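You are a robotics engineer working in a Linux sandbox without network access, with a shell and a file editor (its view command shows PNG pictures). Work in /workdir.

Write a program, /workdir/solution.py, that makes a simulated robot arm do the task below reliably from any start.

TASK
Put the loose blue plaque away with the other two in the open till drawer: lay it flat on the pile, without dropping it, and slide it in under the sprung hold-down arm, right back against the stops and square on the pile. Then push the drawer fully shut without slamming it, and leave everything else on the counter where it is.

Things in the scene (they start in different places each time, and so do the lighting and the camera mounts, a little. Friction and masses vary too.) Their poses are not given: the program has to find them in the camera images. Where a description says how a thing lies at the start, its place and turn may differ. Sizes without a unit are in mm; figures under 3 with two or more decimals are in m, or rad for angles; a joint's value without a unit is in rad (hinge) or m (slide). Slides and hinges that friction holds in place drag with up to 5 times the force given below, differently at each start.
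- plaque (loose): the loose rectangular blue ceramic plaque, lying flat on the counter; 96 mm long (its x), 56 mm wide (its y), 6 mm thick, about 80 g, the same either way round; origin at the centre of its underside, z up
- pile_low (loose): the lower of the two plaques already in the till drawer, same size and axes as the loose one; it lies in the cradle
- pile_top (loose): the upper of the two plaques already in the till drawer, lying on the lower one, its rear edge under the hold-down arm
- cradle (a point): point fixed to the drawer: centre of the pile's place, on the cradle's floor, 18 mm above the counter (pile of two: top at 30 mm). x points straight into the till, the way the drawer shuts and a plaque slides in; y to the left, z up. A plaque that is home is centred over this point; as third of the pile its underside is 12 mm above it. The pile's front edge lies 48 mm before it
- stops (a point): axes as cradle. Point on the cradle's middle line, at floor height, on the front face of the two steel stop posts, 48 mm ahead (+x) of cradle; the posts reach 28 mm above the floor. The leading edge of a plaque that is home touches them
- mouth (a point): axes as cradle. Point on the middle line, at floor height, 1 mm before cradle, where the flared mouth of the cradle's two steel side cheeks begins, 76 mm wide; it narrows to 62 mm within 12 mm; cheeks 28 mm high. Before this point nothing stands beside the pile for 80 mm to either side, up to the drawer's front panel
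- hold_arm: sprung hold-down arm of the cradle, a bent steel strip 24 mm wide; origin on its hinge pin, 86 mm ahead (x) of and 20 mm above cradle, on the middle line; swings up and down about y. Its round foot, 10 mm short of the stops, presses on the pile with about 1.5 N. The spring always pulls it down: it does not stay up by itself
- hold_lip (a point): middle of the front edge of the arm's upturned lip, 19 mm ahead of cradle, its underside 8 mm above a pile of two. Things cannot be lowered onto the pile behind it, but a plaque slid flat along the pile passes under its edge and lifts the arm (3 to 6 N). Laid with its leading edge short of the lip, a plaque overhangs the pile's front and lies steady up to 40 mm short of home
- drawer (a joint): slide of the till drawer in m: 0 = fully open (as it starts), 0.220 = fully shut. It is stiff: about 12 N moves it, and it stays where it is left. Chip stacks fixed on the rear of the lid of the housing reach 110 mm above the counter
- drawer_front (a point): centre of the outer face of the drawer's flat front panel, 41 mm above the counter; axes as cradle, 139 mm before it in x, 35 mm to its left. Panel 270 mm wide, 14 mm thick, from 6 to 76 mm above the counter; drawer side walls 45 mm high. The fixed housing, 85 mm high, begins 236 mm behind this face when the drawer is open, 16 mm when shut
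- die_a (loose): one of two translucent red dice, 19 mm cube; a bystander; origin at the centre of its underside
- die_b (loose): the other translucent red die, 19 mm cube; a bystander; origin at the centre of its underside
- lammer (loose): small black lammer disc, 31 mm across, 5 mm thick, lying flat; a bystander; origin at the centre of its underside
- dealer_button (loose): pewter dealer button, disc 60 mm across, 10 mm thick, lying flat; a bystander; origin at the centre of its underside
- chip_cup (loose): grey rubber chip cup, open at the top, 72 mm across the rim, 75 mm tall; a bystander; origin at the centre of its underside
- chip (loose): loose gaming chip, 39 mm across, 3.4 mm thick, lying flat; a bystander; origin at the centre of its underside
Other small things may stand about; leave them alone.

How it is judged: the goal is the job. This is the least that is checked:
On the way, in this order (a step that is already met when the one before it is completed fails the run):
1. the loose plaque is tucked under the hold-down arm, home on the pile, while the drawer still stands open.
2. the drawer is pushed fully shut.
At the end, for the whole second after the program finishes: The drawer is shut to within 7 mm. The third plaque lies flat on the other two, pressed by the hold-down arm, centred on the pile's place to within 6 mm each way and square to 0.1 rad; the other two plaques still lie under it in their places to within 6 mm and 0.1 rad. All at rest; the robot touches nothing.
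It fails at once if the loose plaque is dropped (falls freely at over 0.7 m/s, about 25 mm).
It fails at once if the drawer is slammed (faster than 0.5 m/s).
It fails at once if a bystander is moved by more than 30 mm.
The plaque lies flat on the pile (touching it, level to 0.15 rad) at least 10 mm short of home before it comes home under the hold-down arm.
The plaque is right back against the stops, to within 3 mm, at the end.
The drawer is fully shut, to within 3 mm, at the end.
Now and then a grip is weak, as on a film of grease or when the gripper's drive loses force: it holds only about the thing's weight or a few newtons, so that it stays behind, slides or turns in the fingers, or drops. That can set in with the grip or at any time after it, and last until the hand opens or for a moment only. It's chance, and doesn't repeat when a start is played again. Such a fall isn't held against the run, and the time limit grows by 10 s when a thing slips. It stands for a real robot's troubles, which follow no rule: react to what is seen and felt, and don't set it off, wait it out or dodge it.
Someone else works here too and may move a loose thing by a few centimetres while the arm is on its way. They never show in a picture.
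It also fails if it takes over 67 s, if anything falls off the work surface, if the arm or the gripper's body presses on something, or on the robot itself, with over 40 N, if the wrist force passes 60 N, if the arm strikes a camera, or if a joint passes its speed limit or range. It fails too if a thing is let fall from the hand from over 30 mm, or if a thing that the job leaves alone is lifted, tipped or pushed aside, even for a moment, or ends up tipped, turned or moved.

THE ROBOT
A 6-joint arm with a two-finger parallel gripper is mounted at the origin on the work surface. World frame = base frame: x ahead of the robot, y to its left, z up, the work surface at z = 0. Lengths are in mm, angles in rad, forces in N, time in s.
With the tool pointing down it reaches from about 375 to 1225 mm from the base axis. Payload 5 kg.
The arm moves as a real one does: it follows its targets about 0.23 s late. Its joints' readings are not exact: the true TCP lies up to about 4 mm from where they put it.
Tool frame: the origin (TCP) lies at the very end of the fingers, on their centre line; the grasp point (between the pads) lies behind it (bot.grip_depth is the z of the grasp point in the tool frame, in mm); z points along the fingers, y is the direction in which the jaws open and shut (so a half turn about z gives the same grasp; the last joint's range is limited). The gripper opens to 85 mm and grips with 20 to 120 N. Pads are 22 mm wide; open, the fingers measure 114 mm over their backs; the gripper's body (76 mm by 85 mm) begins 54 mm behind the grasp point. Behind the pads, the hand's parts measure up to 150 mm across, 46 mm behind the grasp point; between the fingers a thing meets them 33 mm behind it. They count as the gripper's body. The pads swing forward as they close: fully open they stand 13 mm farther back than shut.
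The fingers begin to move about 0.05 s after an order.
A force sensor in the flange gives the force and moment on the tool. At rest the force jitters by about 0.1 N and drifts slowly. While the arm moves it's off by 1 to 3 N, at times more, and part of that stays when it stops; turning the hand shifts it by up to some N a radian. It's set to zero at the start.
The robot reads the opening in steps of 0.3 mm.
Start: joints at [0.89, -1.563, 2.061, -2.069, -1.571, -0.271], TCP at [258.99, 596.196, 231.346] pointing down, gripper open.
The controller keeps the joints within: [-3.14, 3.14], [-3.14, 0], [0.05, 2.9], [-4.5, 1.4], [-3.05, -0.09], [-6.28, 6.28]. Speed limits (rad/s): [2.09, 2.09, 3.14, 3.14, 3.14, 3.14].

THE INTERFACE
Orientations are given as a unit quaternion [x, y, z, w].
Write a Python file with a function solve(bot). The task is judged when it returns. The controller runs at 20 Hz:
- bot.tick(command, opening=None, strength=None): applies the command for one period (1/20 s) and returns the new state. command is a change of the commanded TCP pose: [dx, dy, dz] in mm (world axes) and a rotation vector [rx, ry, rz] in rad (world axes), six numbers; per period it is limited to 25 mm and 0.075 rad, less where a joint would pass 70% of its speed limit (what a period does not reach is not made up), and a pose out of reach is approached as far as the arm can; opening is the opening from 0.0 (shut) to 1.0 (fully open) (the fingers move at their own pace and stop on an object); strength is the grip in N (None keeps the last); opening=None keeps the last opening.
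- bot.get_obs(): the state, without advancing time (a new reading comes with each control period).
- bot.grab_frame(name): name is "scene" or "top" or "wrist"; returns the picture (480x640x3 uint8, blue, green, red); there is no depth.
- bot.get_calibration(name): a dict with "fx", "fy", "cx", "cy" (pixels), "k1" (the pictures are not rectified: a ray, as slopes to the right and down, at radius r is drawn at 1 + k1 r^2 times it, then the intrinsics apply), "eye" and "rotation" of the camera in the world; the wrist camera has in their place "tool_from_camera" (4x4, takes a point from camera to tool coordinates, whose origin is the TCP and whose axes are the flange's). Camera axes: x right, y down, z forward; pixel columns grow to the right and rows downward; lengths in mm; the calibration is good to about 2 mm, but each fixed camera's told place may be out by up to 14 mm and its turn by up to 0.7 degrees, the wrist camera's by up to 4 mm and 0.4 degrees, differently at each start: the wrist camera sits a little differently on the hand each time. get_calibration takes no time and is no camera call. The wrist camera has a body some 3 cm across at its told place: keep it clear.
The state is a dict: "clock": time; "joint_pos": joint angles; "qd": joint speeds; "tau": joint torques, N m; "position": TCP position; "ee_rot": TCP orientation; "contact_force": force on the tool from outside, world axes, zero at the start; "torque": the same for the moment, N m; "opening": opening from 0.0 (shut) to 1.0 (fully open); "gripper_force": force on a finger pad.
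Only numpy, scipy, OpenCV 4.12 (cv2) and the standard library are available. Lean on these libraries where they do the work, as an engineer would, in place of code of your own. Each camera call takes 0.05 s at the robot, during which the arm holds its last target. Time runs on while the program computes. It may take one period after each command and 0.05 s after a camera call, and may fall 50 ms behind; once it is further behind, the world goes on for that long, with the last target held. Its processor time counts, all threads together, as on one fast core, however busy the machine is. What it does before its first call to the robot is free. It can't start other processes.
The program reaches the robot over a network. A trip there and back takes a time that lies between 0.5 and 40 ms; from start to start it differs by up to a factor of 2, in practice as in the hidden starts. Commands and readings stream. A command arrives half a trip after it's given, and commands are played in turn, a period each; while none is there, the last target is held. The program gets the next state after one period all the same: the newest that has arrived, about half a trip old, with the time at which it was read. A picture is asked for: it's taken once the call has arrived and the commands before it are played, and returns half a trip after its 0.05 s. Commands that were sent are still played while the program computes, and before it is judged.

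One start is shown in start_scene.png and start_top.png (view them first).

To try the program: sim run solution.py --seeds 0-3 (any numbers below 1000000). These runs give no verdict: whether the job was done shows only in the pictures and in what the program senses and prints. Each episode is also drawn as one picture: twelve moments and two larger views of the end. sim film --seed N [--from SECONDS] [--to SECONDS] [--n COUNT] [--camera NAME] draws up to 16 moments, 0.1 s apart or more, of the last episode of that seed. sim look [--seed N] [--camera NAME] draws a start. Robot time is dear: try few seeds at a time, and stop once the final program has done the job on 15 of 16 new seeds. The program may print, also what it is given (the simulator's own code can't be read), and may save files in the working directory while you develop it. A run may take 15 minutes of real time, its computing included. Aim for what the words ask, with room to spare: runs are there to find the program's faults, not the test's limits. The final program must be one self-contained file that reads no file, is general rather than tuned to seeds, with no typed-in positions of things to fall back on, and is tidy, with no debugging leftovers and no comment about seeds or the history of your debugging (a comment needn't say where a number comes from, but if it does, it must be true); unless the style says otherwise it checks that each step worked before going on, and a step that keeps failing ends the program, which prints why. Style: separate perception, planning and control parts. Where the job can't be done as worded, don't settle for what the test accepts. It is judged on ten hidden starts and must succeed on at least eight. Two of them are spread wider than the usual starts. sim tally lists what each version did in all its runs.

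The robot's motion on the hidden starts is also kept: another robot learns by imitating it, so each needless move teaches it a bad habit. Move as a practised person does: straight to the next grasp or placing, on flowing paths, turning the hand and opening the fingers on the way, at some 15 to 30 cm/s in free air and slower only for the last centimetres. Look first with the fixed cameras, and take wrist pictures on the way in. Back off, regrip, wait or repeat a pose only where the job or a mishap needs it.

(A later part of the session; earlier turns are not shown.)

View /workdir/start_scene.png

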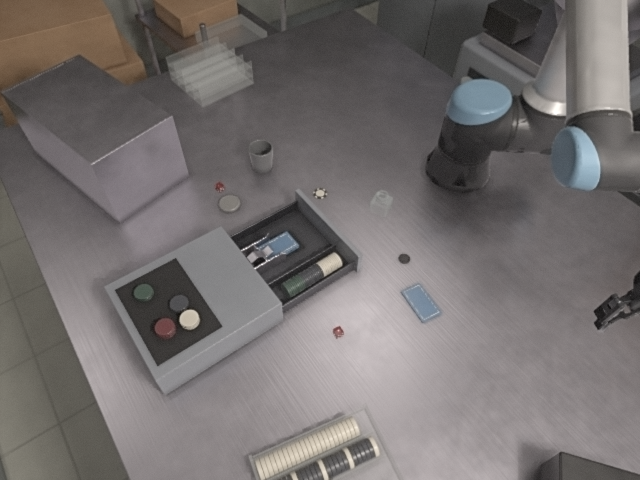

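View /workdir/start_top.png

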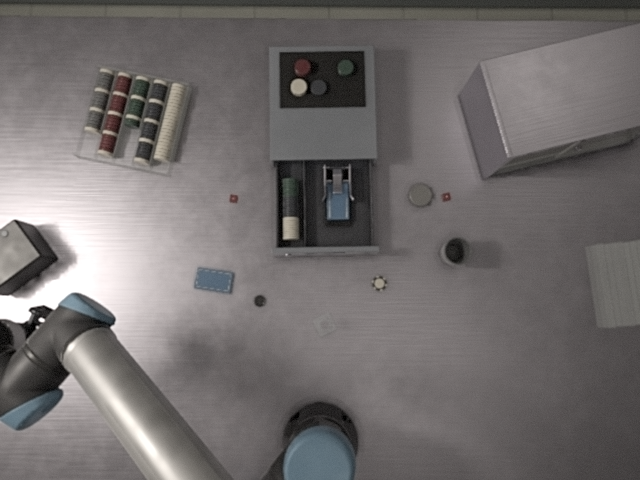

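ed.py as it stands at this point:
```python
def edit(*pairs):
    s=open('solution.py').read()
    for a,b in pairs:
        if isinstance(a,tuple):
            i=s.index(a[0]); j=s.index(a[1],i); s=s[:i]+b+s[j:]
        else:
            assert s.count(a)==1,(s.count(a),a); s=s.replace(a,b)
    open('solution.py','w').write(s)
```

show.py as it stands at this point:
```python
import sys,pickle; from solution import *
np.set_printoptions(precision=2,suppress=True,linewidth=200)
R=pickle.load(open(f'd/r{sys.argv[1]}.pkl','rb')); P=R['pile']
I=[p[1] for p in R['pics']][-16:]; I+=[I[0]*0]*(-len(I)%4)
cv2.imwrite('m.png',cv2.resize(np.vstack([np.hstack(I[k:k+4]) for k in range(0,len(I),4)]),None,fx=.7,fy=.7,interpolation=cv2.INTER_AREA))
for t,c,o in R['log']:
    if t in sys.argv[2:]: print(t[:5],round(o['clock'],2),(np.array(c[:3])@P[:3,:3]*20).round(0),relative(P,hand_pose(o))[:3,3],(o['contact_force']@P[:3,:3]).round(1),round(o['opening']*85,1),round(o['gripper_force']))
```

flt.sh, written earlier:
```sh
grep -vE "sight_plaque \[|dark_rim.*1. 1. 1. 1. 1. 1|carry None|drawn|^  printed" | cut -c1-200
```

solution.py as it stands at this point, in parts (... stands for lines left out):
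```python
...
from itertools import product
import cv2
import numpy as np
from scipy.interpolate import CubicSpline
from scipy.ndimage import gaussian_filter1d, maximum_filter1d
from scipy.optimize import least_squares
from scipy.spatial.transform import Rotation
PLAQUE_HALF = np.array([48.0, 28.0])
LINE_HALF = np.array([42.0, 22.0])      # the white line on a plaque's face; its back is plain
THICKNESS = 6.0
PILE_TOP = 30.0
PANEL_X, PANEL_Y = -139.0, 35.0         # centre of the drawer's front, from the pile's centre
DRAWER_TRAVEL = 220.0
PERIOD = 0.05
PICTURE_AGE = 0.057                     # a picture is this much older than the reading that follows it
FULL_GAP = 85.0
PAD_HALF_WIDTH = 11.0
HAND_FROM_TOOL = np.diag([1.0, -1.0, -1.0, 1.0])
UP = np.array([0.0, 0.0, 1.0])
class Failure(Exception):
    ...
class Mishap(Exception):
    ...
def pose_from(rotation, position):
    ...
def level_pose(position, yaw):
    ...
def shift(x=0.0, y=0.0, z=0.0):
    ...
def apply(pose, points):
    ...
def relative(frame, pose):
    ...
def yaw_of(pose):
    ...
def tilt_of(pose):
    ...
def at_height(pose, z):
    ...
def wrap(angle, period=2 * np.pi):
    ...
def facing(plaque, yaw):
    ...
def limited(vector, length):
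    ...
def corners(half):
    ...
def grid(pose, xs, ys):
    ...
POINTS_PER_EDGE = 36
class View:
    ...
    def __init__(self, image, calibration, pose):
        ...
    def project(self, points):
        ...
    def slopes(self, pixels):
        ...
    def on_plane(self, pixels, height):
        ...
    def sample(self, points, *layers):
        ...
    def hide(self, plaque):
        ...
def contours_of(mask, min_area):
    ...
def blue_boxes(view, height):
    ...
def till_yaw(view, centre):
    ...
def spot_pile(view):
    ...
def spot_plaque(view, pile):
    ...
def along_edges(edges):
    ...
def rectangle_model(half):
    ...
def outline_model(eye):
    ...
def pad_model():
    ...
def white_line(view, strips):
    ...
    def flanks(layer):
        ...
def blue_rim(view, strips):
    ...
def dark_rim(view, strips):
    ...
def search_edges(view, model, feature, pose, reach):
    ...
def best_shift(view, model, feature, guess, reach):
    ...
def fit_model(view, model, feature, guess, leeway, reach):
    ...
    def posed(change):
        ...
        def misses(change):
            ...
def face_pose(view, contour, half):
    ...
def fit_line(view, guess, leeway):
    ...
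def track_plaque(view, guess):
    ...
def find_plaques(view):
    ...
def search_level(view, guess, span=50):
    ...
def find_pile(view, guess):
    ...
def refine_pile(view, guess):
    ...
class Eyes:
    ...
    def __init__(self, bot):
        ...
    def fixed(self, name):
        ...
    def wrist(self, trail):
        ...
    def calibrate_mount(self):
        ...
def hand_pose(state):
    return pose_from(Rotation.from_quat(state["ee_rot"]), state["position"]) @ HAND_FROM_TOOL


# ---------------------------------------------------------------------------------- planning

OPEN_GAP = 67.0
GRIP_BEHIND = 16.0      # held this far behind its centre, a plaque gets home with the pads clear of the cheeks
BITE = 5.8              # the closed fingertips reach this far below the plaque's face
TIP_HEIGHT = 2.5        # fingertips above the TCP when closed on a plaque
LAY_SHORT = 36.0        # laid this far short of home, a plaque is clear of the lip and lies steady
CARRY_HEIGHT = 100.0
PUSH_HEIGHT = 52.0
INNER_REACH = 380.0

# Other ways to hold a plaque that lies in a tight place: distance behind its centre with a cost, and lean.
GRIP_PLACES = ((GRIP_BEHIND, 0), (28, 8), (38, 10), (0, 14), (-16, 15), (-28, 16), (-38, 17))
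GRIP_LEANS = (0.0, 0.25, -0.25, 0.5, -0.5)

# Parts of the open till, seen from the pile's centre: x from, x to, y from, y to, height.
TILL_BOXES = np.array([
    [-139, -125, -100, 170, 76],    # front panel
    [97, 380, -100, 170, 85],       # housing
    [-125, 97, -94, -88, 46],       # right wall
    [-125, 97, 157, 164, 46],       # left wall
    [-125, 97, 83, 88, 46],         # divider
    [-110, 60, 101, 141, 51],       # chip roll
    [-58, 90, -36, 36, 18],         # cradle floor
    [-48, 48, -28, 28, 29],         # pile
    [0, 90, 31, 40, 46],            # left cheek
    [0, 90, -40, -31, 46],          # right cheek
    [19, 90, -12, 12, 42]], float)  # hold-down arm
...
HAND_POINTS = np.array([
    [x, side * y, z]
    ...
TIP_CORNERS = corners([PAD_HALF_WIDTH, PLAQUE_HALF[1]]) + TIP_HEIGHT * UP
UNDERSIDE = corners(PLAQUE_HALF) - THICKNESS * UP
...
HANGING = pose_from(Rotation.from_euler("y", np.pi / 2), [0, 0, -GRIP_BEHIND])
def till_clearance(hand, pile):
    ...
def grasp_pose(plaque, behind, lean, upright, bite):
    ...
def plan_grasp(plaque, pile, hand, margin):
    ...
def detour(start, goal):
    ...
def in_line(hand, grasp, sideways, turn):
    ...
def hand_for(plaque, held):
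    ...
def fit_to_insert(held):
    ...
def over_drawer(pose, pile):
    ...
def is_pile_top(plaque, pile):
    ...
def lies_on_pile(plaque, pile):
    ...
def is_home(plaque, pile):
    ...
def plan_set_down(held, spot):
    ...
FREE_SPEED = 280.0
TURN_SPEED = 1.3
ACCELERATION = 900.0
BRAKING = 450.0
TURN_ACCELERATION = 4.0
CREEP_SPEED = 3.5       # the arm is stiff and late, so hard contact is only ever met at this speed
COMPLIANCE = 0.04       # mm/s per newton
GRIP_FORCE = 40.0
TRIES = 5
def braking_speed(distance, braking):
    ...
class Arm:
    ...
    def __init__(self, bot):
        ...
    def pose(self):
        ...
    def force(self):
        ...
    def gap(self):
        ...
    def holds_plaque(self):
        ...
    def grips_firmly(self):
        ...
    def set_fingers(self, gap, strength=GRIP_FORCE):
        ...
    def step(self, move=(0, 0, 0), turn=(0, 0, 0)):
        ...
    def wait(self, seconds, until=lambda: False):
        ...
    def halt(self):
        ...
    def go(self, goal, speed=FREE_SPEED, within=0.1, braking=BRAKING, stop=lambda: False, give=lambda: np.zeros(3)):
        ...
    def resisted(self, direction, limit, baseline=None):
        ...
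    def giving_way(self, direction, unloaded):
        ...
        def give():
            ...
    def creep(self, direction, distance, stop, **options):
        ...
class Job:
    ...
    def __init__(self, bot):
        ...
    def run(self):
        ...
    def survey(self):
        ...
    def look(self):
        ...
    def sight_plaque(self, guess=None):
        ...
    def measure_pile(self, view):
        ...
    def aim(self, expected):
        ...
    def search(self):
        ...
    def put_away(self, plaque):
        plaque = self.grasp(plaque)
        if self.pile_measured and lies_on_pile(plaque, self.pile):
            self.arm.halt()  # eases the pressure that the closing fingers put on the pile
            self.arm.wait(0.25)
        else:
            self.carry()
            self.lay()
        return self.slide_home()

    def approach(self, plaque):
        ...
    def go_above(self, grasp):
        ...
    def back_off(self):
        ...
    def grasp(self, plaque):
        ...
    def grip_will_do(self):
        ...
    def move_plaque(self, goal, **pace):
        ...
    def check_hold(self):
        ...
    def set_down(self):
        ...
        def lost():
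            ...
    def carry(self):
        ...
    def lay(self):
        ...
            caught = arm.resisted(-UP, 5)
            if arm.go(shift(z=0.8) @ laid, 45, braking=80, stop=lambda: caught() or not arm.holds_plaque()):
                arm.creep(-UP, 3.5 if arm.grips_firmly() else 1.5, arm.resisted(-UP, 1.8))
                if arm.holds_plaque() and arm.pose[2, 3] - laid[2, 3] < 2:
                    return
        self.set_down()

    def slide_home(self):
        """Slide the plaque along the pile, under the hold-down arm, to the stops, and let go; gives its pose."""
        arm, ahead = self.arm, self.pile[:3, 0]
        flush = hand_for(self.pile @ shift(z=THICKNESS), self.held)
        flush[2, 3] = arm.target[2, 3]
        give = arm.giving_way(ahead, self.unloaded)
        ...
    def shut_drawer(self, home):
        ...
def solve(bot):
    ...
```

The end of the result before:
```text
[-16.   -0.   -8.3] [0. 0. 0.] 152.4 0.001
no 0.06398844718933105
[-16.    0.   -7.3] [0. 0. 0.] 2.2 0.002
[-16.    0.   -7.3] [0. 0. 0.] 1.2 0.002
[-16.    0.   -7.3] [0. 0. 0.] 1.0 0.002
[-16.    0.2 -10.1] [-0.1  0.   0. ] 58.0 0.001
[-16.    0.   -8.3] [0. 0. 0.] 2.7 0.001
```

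```bash
cd /workdir; python3 - <<'E'
from ed import edit
edit(("[-48, 48, -28, 28, 29],         # pile","[-48, 48, -28, 28, 27],         # pile, less what lets a plaque on it be gripped"))
E
cat > fault2.py <<'E'
_F={'n':0}
def FAULT(s,o,st):
    if s.tag=='slide_home':
        _F['n']+=1
        if 12<_F['n']<18: return 58/85,st
    return o,st
E
cat solution.py harness.py fault2.py > devg.py; sim run devg.py --seeds 14 | sh flt.sh;  cat solution.py harness.py fault.py > devf.py; sim run devf.py --seeds 2 | grep -v "fit .*(10, 10, 10)" | sh flt.sh; awk 'length>120' solution.py; sed -n '/-- planning/,$p' solution.py | head -250
```

```bash
cd /workdir; sed -n '/^class Job/,$p' solution.py
```

```text
seed 14: ran (25.52 s, 0.17 s of it while the program computed)
  peaks (forces smoothed over 0.04 s; joint_speed as a share of its limit): {'wrist_N': 30.45, 'joint_speed': 0.24}
    12.8 s: the plaque slid in the fingers
    16.6 s: the plaque slid in the fingers
    The plaque is home and the drawer is shut.
    0.00 survey [585.5 353.8 6.0 | 0.000 0.000 0.235] F0.0 pile[619.1 -106.0 30.0 | 0.000 0.000 0.111]
    4.07 grasp [591.8 343.2 7.1 | 0.001 -0.007 0.212] F14.2 
    4.47 check_hold  F0.0 [15.9 -0.1 7.6 | -0.002 -0.004 0.001]
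    6.44 check_hold  F0.0 [15.9 -0.1 7.6 | -0.002 -0.004 0.002]
         fit white_line (10, 10, 3) [623.1 -117.4 31.0 | -0.001 -0.001 0.085] sup [1.  1.  1.  0.4]
    7.58 check_hold  F0.0 [15.9 -0.1 7.6 | -0.002 -0.004 0.002]
         fit white_line (2, 5, 2) [623.5 -118.4 31.6 | -0.001 -0.001 0.086] sup [0.4 0.4 0.  0.4]
    9.10 lay None F8.5 
         fit white_line (10, 10, 10) [631.2 -117.6 37.0 | -0.072 0.000 0.086] sup [0.9 0.9 0.  0.1]
    13.62 search [620.5 -118.8 36.9 | -0.004 -0.003 0.086] F12.9 
    14.53 grasp [620.3 -119.3 36.8 | -0.004 -0.004 0.086] F39.2 
    16.77 search [624.9 -118.0 36.9 | 0.000 -0.003 0.089] F3.7 
    17.58 grasp [624.8 -118.0 36.8 | -0.003 -0.002 0.089] F20.2 
         home? [1.5 0.1 5.3 | 0.001 -0.001 0.007]()
    18.43 slide_home [625.0 -118.2 36.9 | 0.000 -0.002 0.093] F19.7 
    24.16 shut_drawer None F30.2 
    rec 13821
1 run
seed 2: ran (11.57 s, 0.26 s of it while the program computed)
  peaks (forces smoothed over 0.04 s; joint_speed as a share of its limit): {'wrist_N': 12.0, 'joint_speed': 0.44}; upsets: ['plaque was moved 19 mm at 3.8 s']
    9.6 s: the plaque slipped out of the fingers
    Stopped: the plaque lies where the fingers cannot get at it.
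    0.00 survey [411.6 -429.9 6.0 | 0.000 0.000 1.337] F0.0 pile[572.8 49.8 30.0 | 0.000 0.000 -0.128]
    6.37 grasp [420.1 -438.3 6.7 | -0.007 0.001 1.339] F14.9 
    6.77 check_hold  F0.0 [16.1 0.1 7.8 | -0.004 0.003 0.001]
    8.95 check_hold  F0.0 [16.0 0.2 7.7 | -0.007 0.004 0.001]
         fit white_line (10, 10, 3) [562.2 47.5 29.9 | -0.001 -0.000 -0.135] sup [1.  1.  1.  0.4]
    10.03 search [552.2 -15.8 35.4 | 0.665 -0.001 -0.124] F2.4 
    rec 46384
1 run
# ---------------------------------------------------------------------------------- planning

OPEN_GAP = 67.0
GRIP_BEHIND = 16.0      # held this far behind its centre, a plaque gets home with the pads clear of the cheeks
BITE = 5.8              # the closed fingertips reach this far below the plaque's face
TIP_HEIGHT = 2.5        # fingertips above the TCP when closed on a plaque
LAY_SHORT = 36.0        # laid this far short of home, a plaque is clear of the lip and lies steady
CARRY_HEIGHT = 100.0
PUSH_HEIGHT = 52.0
INNER_REACH = 380.0

# Other ways to hold a plaque that lies in a tight place: distance behind its centre with a cost, and lean.
GRIP_PLACES = ((GRIP_BEHIND, 0), (28, 8), (38, 10), (0, 14), (-16, 15), (-28, 16), (-38, 17))
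GRIP_LEANS = (0.0, 0.25, -0.25, 0.5, -0.5)

# Parts of the open till, seen from the pile's centre: x from, x to, y from, y to, height.
TILL_BOXES = np.array([
    [-139, -125, -100, 170, 76],    # front panel
    [97, 380, -100, 170, 85],       # housing
    [-125, 97, -94, -88, 46],       # right wall
    [-125, 97, 157, 164, 46],       # left wall
    [-125, 97, 83, 88, 46],         # divider
    [-110, 60, 101, 141, 51],       # chip roll
    [-58, 90, -36, 36, 18],         # cradle floor
    [-48, 48, -28, 28, 27],         # pile, less what lets a plaque on it be gripped
    [0, 90, 31, 40, 46],            # left cheek
    [0, 90, -40, -31, 46],          # right cheek
    [19, 90, -12, 12, 42]], float)  # hold-down arm

# Points under the pads, links, knuckles and body of the hand as it takes hold.
HAND_POINTS = np.array([
    [x, side * y, z]
    for half_x, y_from, y_to, z in (
        (11, 28, 41, TIP_HEIGHT), (9, 33, 49, 14), (19, 35, 55, 35), (19, 40, 72, 60), (38, 0, 43, 72))
    for x in np.linspace(-half_x, half_x, 5) for y in np.linspace(y_from, y_to, 5) for side in (-1, 1)])
TIP_CORNERS = corners([PAD_HALF_WIDTH, PLAQUE_HALF[1]]) + TIP_HEIGHT * UP
UNDERSIDE = corners(PLAQUE_HALF) - THICKNESS * UP

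# How a held plaque that has swung out of the camera's sight is taken to hang in the hand.
HANGING = pose_from(Rotation.from_euler("y", np.pi / 2), [0, 0, -GRIP_BEHIND])


def till_clearance(hand, pile):
    x, y, z = apply(relative(at_height(pile, pile[2, 3] - PILE_TOP), hand), HAND_POINTS).T[..., None]
    x_from, x_to, y_from, y_to, height = TILL_BOXES.T
    return np.max([x_from - x, x - x_to, y_from - y, y - y_to, z - height], axis=0).min()


def grasp_pose(plaque, behind, lean, upright, bite):
    """The hand's pose for gripping a plaque's long edges; None if the ground keeps the fingers from them.

    The fingertips reach bite below its face, behind its centre. The hand leans about the jaws' axis,
    and upright is the share of the plaque's sideways tilt that it does not follow.
    """
    roll = np.arctan2(plaque[2, 1], plaque[2, 2])
    turned = pose_from(Rotation.from_euler("XY", [-upright * roll, lean]), [-behind, 0, 0])
    shallower_tip = apply(turned, TIP_CORNERS)[:, 2].reshape(2, 2).min(axis=1).max()
    grasp = plaque @ shift(z=-bite - shallower_tip) @ turned
    sunk = max(0.0, apply(plaque, UNDERSIDE)[:, 2].min() - apply(grasp, HAND_POINTS)[:, 2].min())
    return shift(z=sunk) @ grasp if sunk < 2 else None


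def plan_grasp(plaque, pile, hand, margin):
    """The plainest grasp, with least turning, that keeps clear of the till, if possible by a margin."""
    if tilt_of(plaque) < 0.04:
        plaque = at_height(plaque, plaque[2, 3])
    bite = BITE - (1.0 if lies_on_pile(plaque, pile) else 0.0)  # so as not to pinch the pile too
    options = []
    for end in (plaque, facing(plaque, yaw_of(plaque) + np.pi)):
        turning = abs(wrap(yaw_of(end) - yaw_of(hand))) + abs(wrap(yaw_of(end) - yaw_of(pile)))
        options += [(turning + drawback + 30 * abs(lean) + upright, end, behind, lean, upright)
                    for (behind, drawback), lean, upright in product(GRIP_PLACES, GRIP_LEANS, (0, 0.5, 1))]
    best_cost, best = np.inf, None
    for cost, *option in sorted(options, key=lambda option: option[0]):
        if cost >= best_cost:
            break
        grasp = grasp_pose(*option, bite)
        clearance = -np.inf if grasp is None else min(till_clearance(grasp @ shift(z=z), pile) for z in (0, 20, 45))
        cost += max(0.0, margin - clearance)
        if clearance > 0 and cost < best_cost:
            best_cost, best = cost, grasp
    if best is None:
        raise Failure("the plaque lies where the fingers cannot get at it")
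    return best


def detour(start, goal):
    """A pose to pass on the way if the straight line would come too near the robot's base."""
    line = goal[:3, 3] - start[:3, 3]
    share = -start[:2, 3] @ line[:2] / max(line[:2] @ line[:2], 1.0)
    nearest = start[:3, 3] + share * line
    radius = np.linalg.norm(nearest[:2])
    if not 0.15 < share < 0.85 or radius > INNER_REACH - 20:
        return None
    nearest[:2] *= (INNER_REACH + 10) / radius
    return level_pose(nearest, yaw_of(start) + share * wrap(yaw_of(goal) - yaw_of(start)))


def in_line(hand, grasp, sideways, turn):
    """Whether the open fingers are over or beside the plaque's edges, so that they can go straight to the grasp."""
    error = relative(grasp, hand)
    return abs(error[0, 3]) < 45 and abs(error[1, 3]) < sideways and max(abs(yaw_of(error)), tilt_of(error)) < turn


def hand_for(plaque, held):
    """The hand's pose that brings the plaque, held as it is, to a pose."""
    return plaque @ np.linalg.inv(held)


def fit_to_insert(held):
    """Whether the plaque can go home held like this, with the fingers clear of the pile and cheeks."""
    tips = apply(np.linalg.inv(held), TIP_CORNERS)
    return tilt_of(held) < 0.3 and tips[:, 0].max() < -1.5 and -THICKNESS - 0.8 < tips[:, 2].min() < -1.0


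def over_drawer(pose, pile):
    return np.linalg.norm(pose[:2, 3] - pile[:2, 3]) < 180


def is_pile_top(plaque, pile):
    offset = relative(pile, plaque)[:3, 3]
    return np.linalg.norm(offset) < 45 and abs(offset[2]) < 3.5 and tilt_of(plaque) < 0.05


def lies_on_pile(plaque, pile):
    """Whether the plaque lies flat on the pile, lined up well enough to be slid home from there."""
    offset = relative(pile, facing(plaque, yaw_of(pile)))
    x, y, z = offset[:3, 3]
    return (-50 < x < 10 and abs(y) < 6 and abs(z - THICKNESS) < 2.5
            and tilt_of(offset) < 0.06 and abs(yaw_of(offset)) < 0.15)


def is_home(plaque, pile):
    offset = relative(pile, facing(plaque, yaw_of(pile)))
    return lies_on_pile(plaque, pile) and offset[0, 3] > -2 and abs(offset[1, 3]) < 3.5 and abs(yaw_of(offset)) < 0.06


def plan_set_down(held, spot):
    """Hand poses in which a badly held plaque first meets the counter, and then lies flat on it."""
    lean = limited(Rotation.from_matrix(held[:3, :3]).inv().as_rotvec(), 0.6)
    hand = spot @ pose_from(Rotation.from_rotvec(lean), [-held[0, 3], 0, 0])
    floor = spot[2, 3] - THICKNESS + 1.0
    plaque_gap = apply(hand @ held, UNDERSIDE)[:, 2].min() - floor
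    tip_gap = apply(hand, HAND_POINTS)[:, 2].min() - floor
    meeting = shift(z=-min(plaque_gap, tip_gap)) @ hand
    fall = max(0.0, tip_gap - plaque_gap - 8.0)
    backwards = -(hand @ held)[:2, 2] * fall * 0.6
    return meeting, shift(*backwards, -fall) @ meeting


# ----------------------------------------------------------------------------------- control

FREE_SPEED = 280.0
TURN_SPEED = 1.3
ACCELERATION = 900.0
BRAKING = 450.0
TURN_ACCELERATION = 4.0
CREEP_SPEED = 3.5       # the arm is stiff and late, so hard contact is only ever met at this speed
COMPLIANCE = 0.04       # mm/s per newton
GRIP_FORCE = 40.0
TRIES = 5


def braking_speed(distance, braking):
    """The speed from which steady braking, period by period, stops within a distance."""
    step = braking * PERIOD / 2
    return min(np.sqrt(2 * braking * distance + step ** 2) - step, distance / PERIOD)


class Arm:
    """Streams smooth motion: a move that ends near its goal flows on into the next."""

    def __init__(self, bot):
        self.bot = bot
        self.state = bot.get_obs()
        self.target = self.pose
        self.trail = {}
        self.velocity, self.spin = np.zeros(3), np.zeros(3)
        self.opening = self.strength = None

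    @property
    def pose(self):
        return hand_pose(self.state)

    @property
    def force(self):
        return np.array(self.state["contact_force"])

    @property
    def gap(self):
        return self.state["opening"] * FULL_GAP

    def holds_plaque(self):
        squeezed_askew = self.gap > 40 and self.state["gripper_force"] > 10
        return abs(self.gap - 2 * PLAQUE_HALF[1]) < 6 or squeezed_askew

    def grips_firmly(self):
        return self.holds_plaque() and self.state["gripper_force"] > 0.6 * GRIP_FORCE

    def set_fingers(self, gap, strength=GRIP_FORCE):
        self.opening, self.strength = gap / FULL_GAP, strength

    def step(self, move=(0, 0, 0), turn=(0, 0, 0)):
        self.target = pose_from(Rotation.from_rotvec(turn) * Rotation.from_matrix(self.target[:3, :3]),
                                self.target[:3, 3] + move)
        self.velocity, self.spin = np.array(move) / PERIOD, np.array(turn) / PERIOD
        self.state = self.bot.tick([*move, *turn], self.opening, self.strength)
        self.trail[self.state["clock"]] = self.pose

    def wait(self, seconds, until=lambda: False):
        for _ in range(round(seconds / PERIOD)):
            self.step()
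            if until():
                return True
        return False

    def halt(self):
        """Take back the part of the motion that the arm has not yet made."""
        self.step(limited(self.pose[:3, 3] - self.target[:3, 3], 20.0))
        self.velocity = np.zeros(3)

    def go(self, goal, speed=FREE_SPEED, within=0.1, braking=BRAKING, stop=lambda: False, give=lambda: np.zeros(3)):
        """Head for a pose until within a distance of it; False if the stop condition came first.

        give is asked each period how far hand and goal should yield.
        """
        for _ in range(400):
            way = goal[:3, 3] - self.target[:3, 3]
            turn = Rotation.from_matrix(goal[:3, :3] @ self.target[:3, :3].T).as_rotvec()
            distance, angle = np.linalg.norm(way) + 1e-9, np.linalg.norm(turn) + 1e-9
            if distance <= within and angle <= 0.001 + 0.008 * within:
                return True
            duration = max(distance / min(speed, braking_speed(distance, braking)),
                           angle / min(TURN_SPEED, braking_speed(angle, TURN_ACCELERATION / 2)))
            velocity = self.velocity + limited(way / duration - self.velocity, ACCELERATION * PERIOD)
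            spin = self.spin + limited(turn / duration - self.spin, TURN_ACCELERATION * PERIOD)
            aside = give()
            goal = shift(*aside) @ goal
            self.step(velocity * PERIOD + aside, spin * PERIOD)
            if stop():
                self.halt()
                return False
        raise Failure("a move did not reach its goal")

    def resisted(self, direction, limit, baseline=None):
        """A test for a force against a direction of more than limit above a baseline, or the present force."""
        baseline = self.force if baseline is None else baseline
        return lambda: (baseline - self.force) @ direction > limit

    def giving_way(self, direction, unloaded):
```

```text
class Job:
    """The steps of the task, each checked before the next."""

    def __init__(self, bot):
        self.eyes, self.arm = Eyes(bot), Arm(bot)
        self.pile = None            # pose of the pile's top plaque
        self.pile_measured = False  # whether that pose comes from the wrist camera
        self.held = None            # pose of the plaque in the hand
        self.unloaded = None        # force reading just before the hand last came into contact
        self.free_spot = None       # where the plaque last lay flat on the counter

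    def run(self):
        plaque = self.survey()
        if not any(self.eyes.calibrate_mount() for _ in range(3)):
            raise Failure("the wrist camera cannot make out the finger pads")
        for _ in range(TRIES):
            try:
                home = self.put_away(self.search() if plaque is None else plaque)
                break
            except Mishap as mishap:
                print(f"{self.arm.state['clock']:.1f} s: {mishap}")
                plaque = None
        else:
            raise Failure(f"the plaque is not home after {TRIES} tries")
        self.shut_drawer(home)

    def survey(self):
        """Find the till and the loose plaque with the fixed cameras."""
        for name in ("top", "scene"):
            view = self.eyes.fixed(name)
            if self.pile is None:
                self.pile = spot_pile(view)
            plaque = None if self.pile is None else spot_plaque(view, self.pile)
            if plaque is not None:
                return plaque
        raise Failure(f"the cameras do not show the {'pile' if self.pile is None else 'loose plaque'}")

    def look(self):
        return self.eyes.wrist(self.arm.trail)

    def sight_plaque(self, guess=None):
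        """The loose plaque's pose from a wrist picture; None if it does not show."""
        view, _ = self.look()
        plaque = next((p for p in find_plaques(view) if not is_pile_top(p, self.pile)), None)
        if plaque is None and guess is not None:
            plaque = track_plaque(view, search_level(view, guess))
        if plaque is None or is_pile_top(plaque, self.pile):
            return None
        if not self.pile_measured and over_drawer(plaque, self.pile):
            view.visible[:] = 1
            view.hide(plaque)
            self.measure_pile(view)
        return plaque

    def measure_pile(self, view):
        pile = find_pile(view, self.pile)
        if pile is not None:
            self.pile, self.pile_measured = pile, True

    def aim(self, expected):
        """Look at the plaque again and plan its grasp anew; gives both."""
        plaque = self.sight_plaque(expected)
        if plaque is None:
            raise Mishap("the plaque is not where it was seen")
        if not self.pile_measured:  # a fixed camera misplaces pile and plaque alike
            self.pile = shift(*limited((plaque - expected)[:2, 3], 30)) @ self.pile
        grasp = plan_grasp(plaque, self.pile, self.arm.target, margin=2)
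        return facing(plaque, yaw_of(grasp)), grasp

    def search(self):
        """Find the plaque again after a mishap: from here, from higher up, then with the fixed cameras."""
        arm = self.arm
        arm.set_fingers(OPEN_GAP)
        arm.wait(0.8, until=lambda: arm.gap > OPEN_GAP - 2)
        plaque = self.sight_plaque(self.pile @ shift(z=THICKNESS) if self.pile_measured else None)
        for height in (CARRY_HEIGHT, 200.0):
            if plaque is None:
                arm.go(at_height(arm.target, max(height, arm.target[2, 3])))
                arm.wait(0.2)
                plaque = self.sight_plaque()
        return self.survey() if plaque is None else plaque

    def put_away(self, plaque):
        plaque = self.grasp(plaque)
        if self.pile_measured and lies_on_pile(plaque, self.pile):
            self.arm.halt()  # eases the pressure that the closing fingers put on the pile
            self.arm.wait(0.25)
        else:
            self.carry()
            self.lay()
        return self.slide_home()

    def approach(self, plaque):
        """Bring the open fingers just above the plaque, looking on the way; gives it and the grasp."""
        arm = self.arm
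        arm.set_fingers(OPEN_GAP)
        grasp = plan_grasp(plaque, self.pile, arm.target, margin=8)
        for _ in range(3):
            if not in_line(arm.target, grasp, 40 if relative(grasp, arm.target)[2, 3] > 15 else 5, 0.4):
                self.go_above(grasp)
                plaque, grasp = self.aim(plaque)
            hover = 18.0
            if in_line(arm.target, grasp, 3, 0.05):
                hover = np.clip(relative(grasp, arm.target)[2, 3], 0.0, hover)
            if not arm.go(grasp @ shift(z=hover), within=0.5, braking=220, stop=arm.resisted(-UP, 15)):
                self.back_off()
            plaque, grasp = self.aim(plaque)
            if in_line(arm.target, grasp, 5, 0.1):
                return plaque, grasp
        raise Mishap("the plaque does not stay in one place")

    def go_above(self, grasp):
        arm = self.arm
        if arm.target[2, 3] < CARRY_HEIGHT - 10:
            arm.go(at_height(arm.target, CARRY_HEIGHT + 15), within=25)
        above = grasp @ shift(z=CARRY_HEIGHT)
        via = detour(arm.target, above)
        if via is not None:
            arm.go(via, within=100)
        arm.go(above, within=12)

    def back_off(self):
        self.arm.go(self.arm.pose @ shift(z=20))
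        raise Mishap("the fingers met something beside the plaque")

    def grasp(self, plaque):
        """Take hold of the plaque by its long edges; gives the pose in which it lay."""
        arm = self.arm
        plaque, grasp = self.approach(plaque)
        self.unloaded = arm.force
        cramped = till_clearance(grasp, self.pile) < 15 and over_drawer(grasp, self.pile)
        speed = 2 * CREEP_SPEED if cramped or tilt_of(plaque) > 0.04 else 45
        if not arm.go(grasp, speed, braking=80, stop=arm.resisted(-UP, 5)) and relative(grasp, arm.pose)[2, 3] > 3:
            self.back_off()
        for gap in np.linspace(OPEN_GAP, 2 * PLAQUE_HALF[1] - 1, 7)[1:]:
            arm.set_fingers(gap)
            arm.step()
        arm.set_fingers(0)
        if not arm.wait(0.5, until=arm.grips_firmly):
            raise Mishap("the fingers did not close firmly on the plaque")
        if tilt_of(plaque) < 0.04 and plaque[2, 3] < THICKNESS + 4:
            self.free_spot = at_height(plaque, plaque[2, 3])
        self.held = relative(grasp, plaque)
        return plaque

    def grip_will_do(self):
        """A weak grip will do only over the drawer, where the pile is the nearest place to put the plaque."""
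        return self.arm.holds_plaque() if over_drawer(self.arm.pose, self.pile) else self.arm.grips_firmly()

    def move_plaque(self, goal, **pace):
        """Carry the held plaque towards a pose, stopping for a look at it if the grip gives."""
        arm = self.arm
        while not arm.go(hand_for(goal, self.held), **pace, stop=lambda: not self.grip_will_do()):
            arm.wait(0.3, until=lambda: arm.grips_firmly() or not arm.holds_plaque())
            self.check_hold()

    def check_hold(self):
        """Measure the plaque in the hand; gives the picture, with the plaque hidden."""
        arm = self.arm
        if not arm.holds_plaque():
            raise Mishap("the plaque slipped out of the fingers")
        view, hand = self.look()
        plaque = track_plaque(view, hand @ self.held)
        if plaque is None:
            plaque = next((p for p in find_plaques(view) if np.linalg.norm(p[:3, 3] - hand[:3, 3]) < 45), None)
        self.held = HANGING if plaque is None else facing(relative(hand, plaque), 0.0)
        if not (fit_to_insert(self.held) and self.grip_will_do()):
            self.set_down()
        view.hide(plaque)
        return view

    def set_down(self):
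        """Give up a bad hold, taking the plaque back to the counter if it is still in the fingers."""
        arm = self.arm

        def lost():
            return not arm.holds_plaque()

        if arm.wait(0.15, until=lost):
            raise Mishap("the plaque slipped out of the fingers")
        if self.free_spot is None:
            raise Failure("the plaque is badly held and no free place is known to set it down")
        meeting, lying = plan_set_down(self.held, self.free_spot)
        route = []
        if np.linalg.norm(meeting[:2, 3] - arm.target[:2, 3]) > 30:
            above = shift(z=CARRY_HEIGHT) @ meeting
            climb = above[2, 3] - arm.target[2, 3]
            route = [shift(z=climb + 10) @ arm.target, above] if climb > 12 else [above]
        if all(arm.go(pose, 200, within=20, stop=lost) for pose in route):
            pressing = arm.resisted(-UP, 10)
            if arm.go(meeting, 100, braking=60, stop=lambda: pressing() or lost()):
                arm.set_fingers(0, strength=20)
                arm.go(lying, 40, stop=lambda: pressing() or lost())
                arm.wait(0.3)
        raise Mishap("the plaque slipped out of the fingers" if lost() else "the plaque was set down for a new grip")

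    def carry(self):
        """Lift the plaque and bring it over the drawer, measuring the pile from beside it on the way in."""
        plaque = self.arm.target @ self.held
        raised = shift(z=CARRY_HEIGHT + 20 - plaque[2, 3]) @ plaque
        self.move_plaque(raised, within=45)
        self.check_hold()
        self.move_plaque(raised, within=28)
        side = np.sign(relative(self.pile, plaque)[1, 3])
        for beside in (62, 25, -25):
            if not self.pile_measured:
                self.move_plaque(at_height(self.pile @ shift(-LAY_SHORT, side * beside), CARRY_HEIGHT), within=3)
                self.measure_pile(self.check_hold())
        if not self.pile_measured:
            raise Failure("the wrist camera cannot make out the pile")
        self.move_plaque(at_height(self.pile @ shift(x=-LAY_SHORT), CARRY_HEIGHT), within=75)

    def lay(self):
        """Lower the plaque flat onto the pile, short of the hold-down arm's lip."""
        arm = self.arm
        place = shift(x=-LAY_SHORT, z=THICKNESS)
        self.move_plaque(shift(z=48) @ self.pile @ place, within=12, speed=150)
        for _ in range(3):
            self.move_plaque(shift(z=20) @ self.pile @ place, within=0.5, braking=150)
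            self.pile = refine_pile(self.check_hold(), self.pile)
            laid = hand_for(self.pile @ place, self.held)
            self.unloaded = arm.force
            caught = arm.resisted(-UP, 5)
            if arm.go(shift(z=0.8) @ laid, 45, braking=80, stop=lambda: caught() or not arm.holds_plaque()):
                arm.creep(-UP, 3.5 if arm.grips_firmly() else 1.5, arm.resisted(-UP, 1.8))
                if arm.holds_plaque() and arm.pose[2, 3] - laid[2, 3] < 2:
                    return
        self.set_down()

    def slide_home(self):
        """Slide the plaque along the pile, under the hold-down arm, to the stops, and let go; gives its pose."""
        arm, ahead = self.arm, self.pile[:3, 0]
        flush = hand_for(self.pile @ shift(z=THICKNESS), self.held)
        flush[2, 3] = arm.target[2, 3]
        give = arm.giving_way(ahead, self.unloaded)
        jammed = arm.resisted(ahead, 12, self.unloaded)
        arrived = (flush - arm.target)[:3, 3] @ ahead < 0 or arm.go(flush, 45, braking=60, stop=jammed, give=give)
        friction = (self.unloaded - arm.force) @ ahead
        at_stops = arm.resisted(ahead, max(friction + 3, 6), self.unloaded)
        stops_felt = arrived and arm.creep(ahead, 7, at_stops, give=give)
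        arm.set_fingers(OPEN_GAP)
        arm.wait(0.5, until=lambda: arm.gap > OPEN_GAP - 3)
        view, hand = self.look()
        expected = hand @ self.held
        plaque = track_plaque(view, expected)
        if plaque is None or relative(expected, plaque)[0, 3] < -2.5:
            raise Mishap("the plaque slid in the fingers")
        if not (stops_felt and is_home(plaque, self.pile)):
            raise Mishap("the plaque did not get right home")
        return plaque

    def shut_drawer(self, home):
        """Go over the front panel and push it with the closed fingers until the drawer meets its stop."""
        arm = self.arm
        cradle = level_pose([*home[:2, 3], PUSH_HEIGHT], yaw_of(self.pile))
        front = cradle @ shift(PANEL_X - PAD_HALF_WIDTH, PANEL_Y / 2)
        ahead = front[:3, 0]
        arm.go(at_height(arm.target, CARRY_HEIGHT + 10), within=35)
        arm.set_fingers(0, strength=20)
        arm.go(at_height(front @ shift(x=-22), CARRY_HEIGHT), within=18)
        if not arm.go(front @ shift(x=-12), 150, within=4, stop=arm.resisted(-UP, 12)):
            raise Failure("something stands in front of the drawer")
        unloaded = arm.force
        overloaded = arm.resisted(ahead, 48)
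        arm.go(front @ shift(x=10), 30, within=5, stop=overloaded)
        shut = front @ shift(x=DRAWER_TRAVEL)
        arm.go(shut @ shift(x=-1), 150, braking=120, stop=overloaded, give=arm.giving_way(ahead, unloaded))
        at_stop = arm.resisted(ahead, 5)
        stopped = arm.creep(ahead, 12, lambda: at_stop() or overloaded())
        short = -relative(shut, arm.pose)[0, 3]
        push = (unloaded - arm.force) @ ahead
        arm.go(arm.target @ shift(x=-25, z=15), 150)
        arm.wait(0.2)
        if not stopped or short > 3:
            raise Failure(f"the drawer is not felt to be shut: {short:.1f} mm to go, pushing with {push:.0f} N")


def solve(bot):
    cv2.setNumThreads(1)
    try:
        Job(bot).run()
        print("The plaque is home and the drawer is shut.")
    except Failure as failure:
        print(f"Stopped: {failure}.")
```

```bash
cd /workdir; python3 show.py 13821 slide_home search grasp | awk '$2>9.5 && ($2<10.6 || $2>13.5 || NR%4==0)' | head -120
```

```text
slide 9.55 [45.  0. -0.] [-42.49  -0.    -2.23] [-1.7  0.8  2. ] 54.1 42
slide 9.6 [42.  0. -0.] [-40.39  -0.    -2.22] [-2.2  1.   2.1] 54.1 42
slide 9.65 [39.  0. -0.] [-38.25  -0.    -2.21] [-3.1  0.7  2.2] 54.1 42
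slide 9.7 [36.  0. -0.] [-36.18   0.    -2.24] [-4.4  0.6  4. ] 54.1 43
slide 9.75 [33.  0.  0.] [-34.07  -0.    -2.24] [-4.3  0.9  4. ] 54.1 43
slide 9.8 [30.  0.  0.] [-32.03   0.03  -2.27] [-0.7  1.2 -0.6] 56.6 0
slide 9.85 [27.  0. -0.] [-29.97   0.07  -2.28] [-0.2  0.7 -0.8] 57.9 0
slide 9.9 [24.  0. -0.] [-28.07   0.06  -2.27] [-1.   0.8 -0.8] 57.9 0
slide 9.95 [21.  0. -0.] [-26.32   0.06  -2.28] [-0.9  0.6 -0.7] 57.9 0
slide 10.0 [18.  0. -0.] [-24.7    0.07  -2.28] [-0.7  1.2 -0. ] 57.9 0
slide 10.05 [15.  0. -0.] [-23.22   0.07  -2.28] [-0.7  1.5  0.6] 55.5 1
slide 10.1 [12.  0. -0.] [-21.81  -0.1   -2.02] [-7.3  1.  12. ] 54.1 40
slide 10.15 [ 9. -0.  0.] [-20.64  -0.13  -2.  ] [-7.5  0.4 11.5] 54.1 40
slide 10.2 [ 6. -0.  0.] [-19.6   -0.14  -1.99] [-7.8  0.7 11.4] 54.1 40
slide 10.25 [ 3. -0.  0.] [-18.72  -0.15  -1.99] [-8.   0.5 12.3] 54.1 40
slide 10.3 [ 3. -0.  0.] [-17.99  -0.14  -1.98] [-7.9  0.5 11.8] 54.1 40
slide 10.35 [ 3. -0.  0.] [-17.4   -0.14  -1.98] [-8.1  0.2 11.5] 54.1 40
slide 10.4 [ 3. -0.  0.] [-16.94  -0.13  -1.98] [-8.7  0.2 11.9] 54.1 40
slide 10.45 [ 3. -0.  0.] [-16.57  -0.13  -1.97] [-7.3  0.4 10.7] 54.1 40
slide 10.5 [ 3. -0.  0.] [-16.24  -0.12  -1.96] [-7.5  0.3 10.4] 54.1 40
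slide 10.55 [ 3. -0.  0.] [-15.97  -0.12  -1.95] [-6.9  0.2 10.2] 54.1 40
slide 10.6 [ 3. -0.  0.] [-15.71  -0.11  -1.94] [-6.3  0.1  9.4] 54.1 40
slide 10.8 [ 3. -0.  0.] [-14.9   -0.08  -1.92] [-5.5  0.5  7.6] 54.1 40
slide 11.0 [ 3. -0.  0.] [-14.21  -0.06  -1.9 ] [-5.   0.6  7. ] 54.1 41
slide 11.2 [ 3. -0.  0.] [-13.52  -0.05  -1.89] [-5.   0.7  6.2] 54.1 41
slide 11.4 [ 3. -0.  0.] [-12.83  -0.03  -1.88] [-4.6  0.8  5.7] 54.1 41
slide 11.6 [ 3. -0.  0.] [-12.14  -0.02  -1.87] [-4.3  0.7  5.5] 54.1 41
slide 11.8 [ 3. -0.  0.] [-11.45  -0.01  -1.86] [-4.3  0.6  5. ] 54.1 41
slide 12.0 [ 3. -0.  0.] [-10.76  -0.    -1.86] [-4.2  0.7  4.5] 54.1 41
slide 12.2 [ 3. -0.  0.] [-10.06   0.    -1.85] [-4.1  0.6  4.2] 54.1 41
slide 12.4 [0. 0. 0.] [-9.41  0.07 -1.95] [  7.6  -5.3 -31.5] 63.3 25
slide 12.6 [0. 0. 0.] [-9.45  0.06 -2.4 ] [  1.9  -4.1 -12.4] 63.6 35
searc 12.88 [0. 0. 0.] [-9.44  0.06 -2.41] [  1.1  -4.  -11.8] 63.6 35
searc 13.07 [0. 0. 0.] [-9.44  0.06 -2.41] [  0.9  -4.  -11.8] 63.6 35
searc 13.28 [0. 0. 0.] [-9.44  0.06 -2.41] [  1.   -3.8 -11.7] 63.6 35
searc 13.47 [0. 0. 0.] [-9.44  0.06 -2.41] [  0.9  -3.9 -11.8] 63.6 35
searc 13.53 [0. 0. 0.] [-9.44  0.06 -2.41] [  1.   -4.1 -11.8] 63.6 35
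searc 13.57 [0. 0. 0.] [-9.44  0.06 -2.41] [  0.9  -4.  -11.6] 63.6 35
searc 13.62 [0. 0. 0.] [-9.44  0.06 -2.41] [  0.9  -3.8 -11.9] 63.6 35
grasp 13.75 [-45.  -1.   0.] [-9.44  0.06 -2.41] [  0.9  -4.  -11.7] 63.6 35
grasp 13.8 [-53.  -1.   0.] [-9.47  0.03 -2.41] [  1.7  -4.1 -12.2] 63.6 35
grasp 13.85 [-42.  -1.   0.] [-9.64 -0.03 -2.35] [  9.1  -4.6 -17.7] 63.6 32
grasp 13.9 [-31.  -1.   0.] [-10.14  -0.22  -2.22] [  2.9 -31.5 -23.1] 65.2 18
grasp 13.95 [-20.  -0.   0.] [-11.23  -1.26  -1.87] [  4.  -16.1  -8.6] 66.9 6
grasp 14.08 [-6. -4. -1.] [-15.14  -0.11  -1.96] [ 0.4  0.9 -0.5] 66.9 0
grasp 14.13 [74.  3.  0.] [-16.21  -0.06  -1.95] [ 0.3  0.8 -0.5] 66.9 0
grasp 14.18 [0. 0. 0.] [-16.96  -0.08  -1.95] [-0.2  1.  -0.4] 66.9 0
grasp 14.23 [0. 0. 0.] [-17.1   -0.07  -1.97] [-0.1  1.3 -0.3] 65.5 0
grasp 14.28 [0. 0. 0.] [-16.75  -0.03  -1.96] [-0.1  1.  -0.7] 63.3 0
grasp 14.33 [0. 0. 0.] [-16.34  -0.09  -1.95] [ 0.5  0.8 -0.5] 61.5 0
grasp 14.38 [0. 0. 0.] [-15.99  -0.11  -1.94] [ 0.6  0.8 -0.6] 59.6 0
grasp 14.43 [0. 0. 0.] [-15.73  -0.11  -1.95] [ 0.2  0.7 -0.6] 57.4 0
grasp 14.48 [0. 0. 0.] [-15.54  -0.11  -1.95] [-1.2  1.1  4.4] 55.5 5
grasp 14.53 [0. 0. 0.] [-15.35  -0.2   -1.78] [-7.2  3.2 17.1] 54.1 39
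grasp 14.58 [-4. -2.  4.] [-15.19  -0.25  -1.64] [-6.3  2.4 11.4] 54.1 40
grasp 14.63 [0. 0. 0.] [-15.16  -0.25  -1.64] [-6.2  2.  11.1] 54.1 40
grasp 14.68 [0. 0. 0.] [-15.16  -0.26  -1.62] [-5.5  2.3 10.5] 54.1 40
grasp 14.73 [0. 0. 0.] [-15.18  -0.28  -1.6 ] [-4.8  2.1  9. ] 54.1 40
grasp 14.78 [0. 0. 0.] [-15.19  -0.3   -1.58] [-3.9  1.7  7.7] 54.1 40
grasp 14.83 [0. 0. 0.] [-15.2   -0.31  -1.57] [-3.6  1.6  7. ] 54.1 40
slide 14.88 [3. 1. 1.] [-15.21  -0.32  -1.57] [-3.1  1.2  6.6] 54.1 41
slide 14.93 [3. 1. 1.] [-15.21  -0.33  -1.56] [-3.1  1.   6.3] 54.1 41
slide 14.98 [3. 1. 0.] [-15.2   -0.31  -1.56] [-3.2  0.8  6.2] 54.1 41
slide 15.03 [3. 1. 0.] [-15.17  -0.28  -1.56] [-4.4  1.   6.8] 54.1 41
slide 15.08 [3. 1. 1.] [-15.13  -0.24  -1.57] [-4.7  0.9  7.5] 54.1 41
slide 15.13 [3. 1. 1.] [-15.04  -0.24  -1.55] [-4.4  0.9  6.4] 54.1 41
slide 15.18 [3. 1. 0.] [-14.91  -0.24  -1.54] [-4.2  0.6  5.8] 54.1 41
slide 15.23 [3. 1. 0.] [-14.77  -0.22  -1.54] [-4.2  0.4  5.4] 54.1 41
slide 15.28 [3. 1. 0.] [-14.62  -0.2   -1.53] [-3.8  0.1  5. ] 54.1 41
slide 15.33 [3. 1. 0.] [-14.47  -0.18  -1.52] [-3.2 -0.1  4.3] 54.1 41
slide 15.38 [3. 1. 0.] [-14.31  -0.15  -1.51] [-3.3 -0.2  3.9] 54.1 41
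slide 15.43 [3. 1. 0.] [-14.15  -0.11  -1.5 ] [-3.3 -0.1  3.6] 54.1 41
slide 15.48 [3. 1. 0.] [-13.99  -0.08  -1.49] [-3.2 -0.2  3.3] 54.1 41
slide 15.53 [3. 1. 0.] [-13.82  -0.04  -1.49] [-2.7 -0.   3.1] 54.1 41
slide 15.58 [3. 1. 0.] [-13.66  -0.    -1.48] [-2.7  0.   2.4] 53.9 41
slide 15.63 [3. 1. 0.] [-13.49   0.03  -1.47] [-2.7 -0.   2.3] 53.9 41
slide 15.68 [3. 1. 0.] [-13.33   0.07  -1.47] [-2.9 -0.3  2.1] 53.9 42
slide 15.73 [3. 0. 0.] [-13.16   0.1   -1.46] [-2.7 -0.1  1.7] 53.9 42
slide 15.78 [3. 1. 0.] [-13.     0.14  -1.46] [-2.5 -0.   1.5] 53.9 42
slide 15.83 [3. 1. 0.] [-12.83   0.18  -1.45] [-2.7  0.   1.5] 53.9 42
slide 15.88 [3. 1. 0.] [-12.66   0.21  -1.45] [-2.6  0.2  0.9] 53.9 42
slide 15.93 [3. 1. 0.] [-12.5    0.25  -1.44] [-2.7  0.2  0.7] 53.9 42
slide 15.98 [3. 1. 0.] [-12.33   0.28  -1.43] [-2.4  0.4  0.2] 53.9 42
slide 16.03 [3. 1. 0.] [-12.16   0.32  -1.43] [-2.5  0.4  0.2] 53.9 42
slide 16.08 [3. 1. 0.] [-11.99   0.35  -1.43] [-2.2  0.5 -0.2] 53.9 42
slide 16.13 [3. 1. 0.] [-11.83   0.38  -1.42] [-2.2  0.5 -0.4] 53.9 42
slide 16.18 [3. 1. 0.] [-11.66   0.42  -1.42] [-1.9  0.3 -0.5] 53.9 42
slide 16.23 [3. 1. 0.] [-11.49   0.45  -1.41] [-2.   0.2 -0.4] 53.9 42
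slide 16.28 [3. 1. 0.] [-11.34   0.48  -1.41] [-3.5  0.   0.1] 53.9 42
slide 16.33 [3. 1. 0.] [-11.27   0.49  -1.43] [-6.3 -0.4  2.2] 53.9 42
slide 16.38 [3. 0. 0.] [-11.21   0.5   -1.44] [-8.4 -0.7  4. ] 53.9 43
slide 16.43 [-26.  -2.  -5.] [-11.15   0.51  -1.46] [-10.8  -1.2   5.8] 53.9 43
slide 16.48 [0. 0. 0.] [-11.11   0.51  -1.47] [-12.4  -1.5   7.3] 53.9 43
slide 16.53 [0. 0. 0.] [-11.14   0.53  -1.52] [-0.2  1.4 -0.8] 56.3 0
slide 16.58 [0. 0. 0.] [-10.86   0.45  -1.4 ] [ -0.1 -14.5 -13.2] 63.3 8
slide 16.63 [0. 0. 0.] [-11.27   0.19  -1.57] [-4.4 -3.2 -1.6] 66.9 2
searc 16.77 [0. 0. 0.] [-11.34   0.39  -1.56] [-3.  -2.  -1.2] 66.9 1
grasp 16.9 [-34.  -2.   0.] [-11.37   0.42  -1.55] [-2.3 -1.7 -0.6] 66.9 1
grasp 16.95 [-23.  -2.   0.] [-11.4    0.42  -1.55] [-2.  -1.4 -1. ] 66.9 1
grasp 17.0 [-12.  -1.   0.] [-11.56   0.43  -1.51] [ 0.   0.6 -0.1] 66.9 0
grasp 17.13 [-1. -1. -7.] [-12.93   0.38  -1.45] [-0.5  0.5 -0.2] 66.9 0
grasp 17.18 [-1. -0. -5.] [-13.43   0.35  -1.45] [ 0.   0.9 -0. ] 66.9 0
grasp 17.23 [0. 0. 0.] [-13.8    0.32  -1.49] [-0.1  0.9 -0.3] 66.9 0
grasp 17.28 [0. 0. 0.] [-14.06   0.29  -1.59] [-0.   1.1 -0.1] 65.5 0
grasp 17.33 [0. 0. 0.] [-14.26   0.27  -1.7 ] [-0.   1.2 -0.4] 63.3 0
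grasp 17.38 [0. 0. 0.] [-14.4    0.25  -1.8 ] [-0.1  1.1 -0.2] 61.5 0
grasp 17.43 [0. 0. 0.] [-14.49   0.24  -1.86] [-0.1  0.9  0. ] 59.6 0
grasp 17.48 [0. 0. 0.] [-14.55   0.23  -1.92] [-0.2  0.8 -0. ] 57.4 0
grasp 17.53 [0. 0. 0.] [-14.59   0.23  -1.95] [-0.7  1.   4.7] 55.5 5
grasp 17.58 [0. 0. 0.] [-14.5    0.14  -1.77] [-8.1  4.2 18.1] 54.1 39
grasp 17.63 [ 3. -1.  5.] [-14.48   0.14  -1.66] [-5.9  4.  13.2] 54.1 39
grasp 17.68 [0. 0. 0.] [-14.48   0.14  -1.64] [-5.5  4.  12.6] 54.1 40
grasp 17.73 [0. 0. 0.] [-14.48   0.14  -1.63] [-5.2  3.8 11.4] 54.1 40
grasp 17.78 [0. 0. 0.] [-14.48   0.14  -1.61] [-5.2  3.5 10.6] 54.1 40
grasp 17.83 [0. 0. 0.] [-14.47   0.14  -1.6 ] [-5.1  3.6 10.2] 54.1 40
grasp 17.88 [0. 0. 0.] [-14.47   0.15  -1.59] [-5.1  3.5  9.5] 54.1 40
slide 17.93 [3. 0. 0.] [-14.47   0.15  -1.59] [-5.   3.4  9.3] 54.1 40
slide 17.98 [3. 0. 0.] [-14.47   0.15  -1.58] [-4.8  3.3  9.2] 54.1 40
slide 18.03 [3. 0. 0.] [-14.45   0.17  -1.59] [-5.6  3.5  9.5] 54.1 40
slide 18.08 [3. 0. 0.] [-14.42   0.19  -1.59] [-6.4  3.9 10.6] 54.1 40
```

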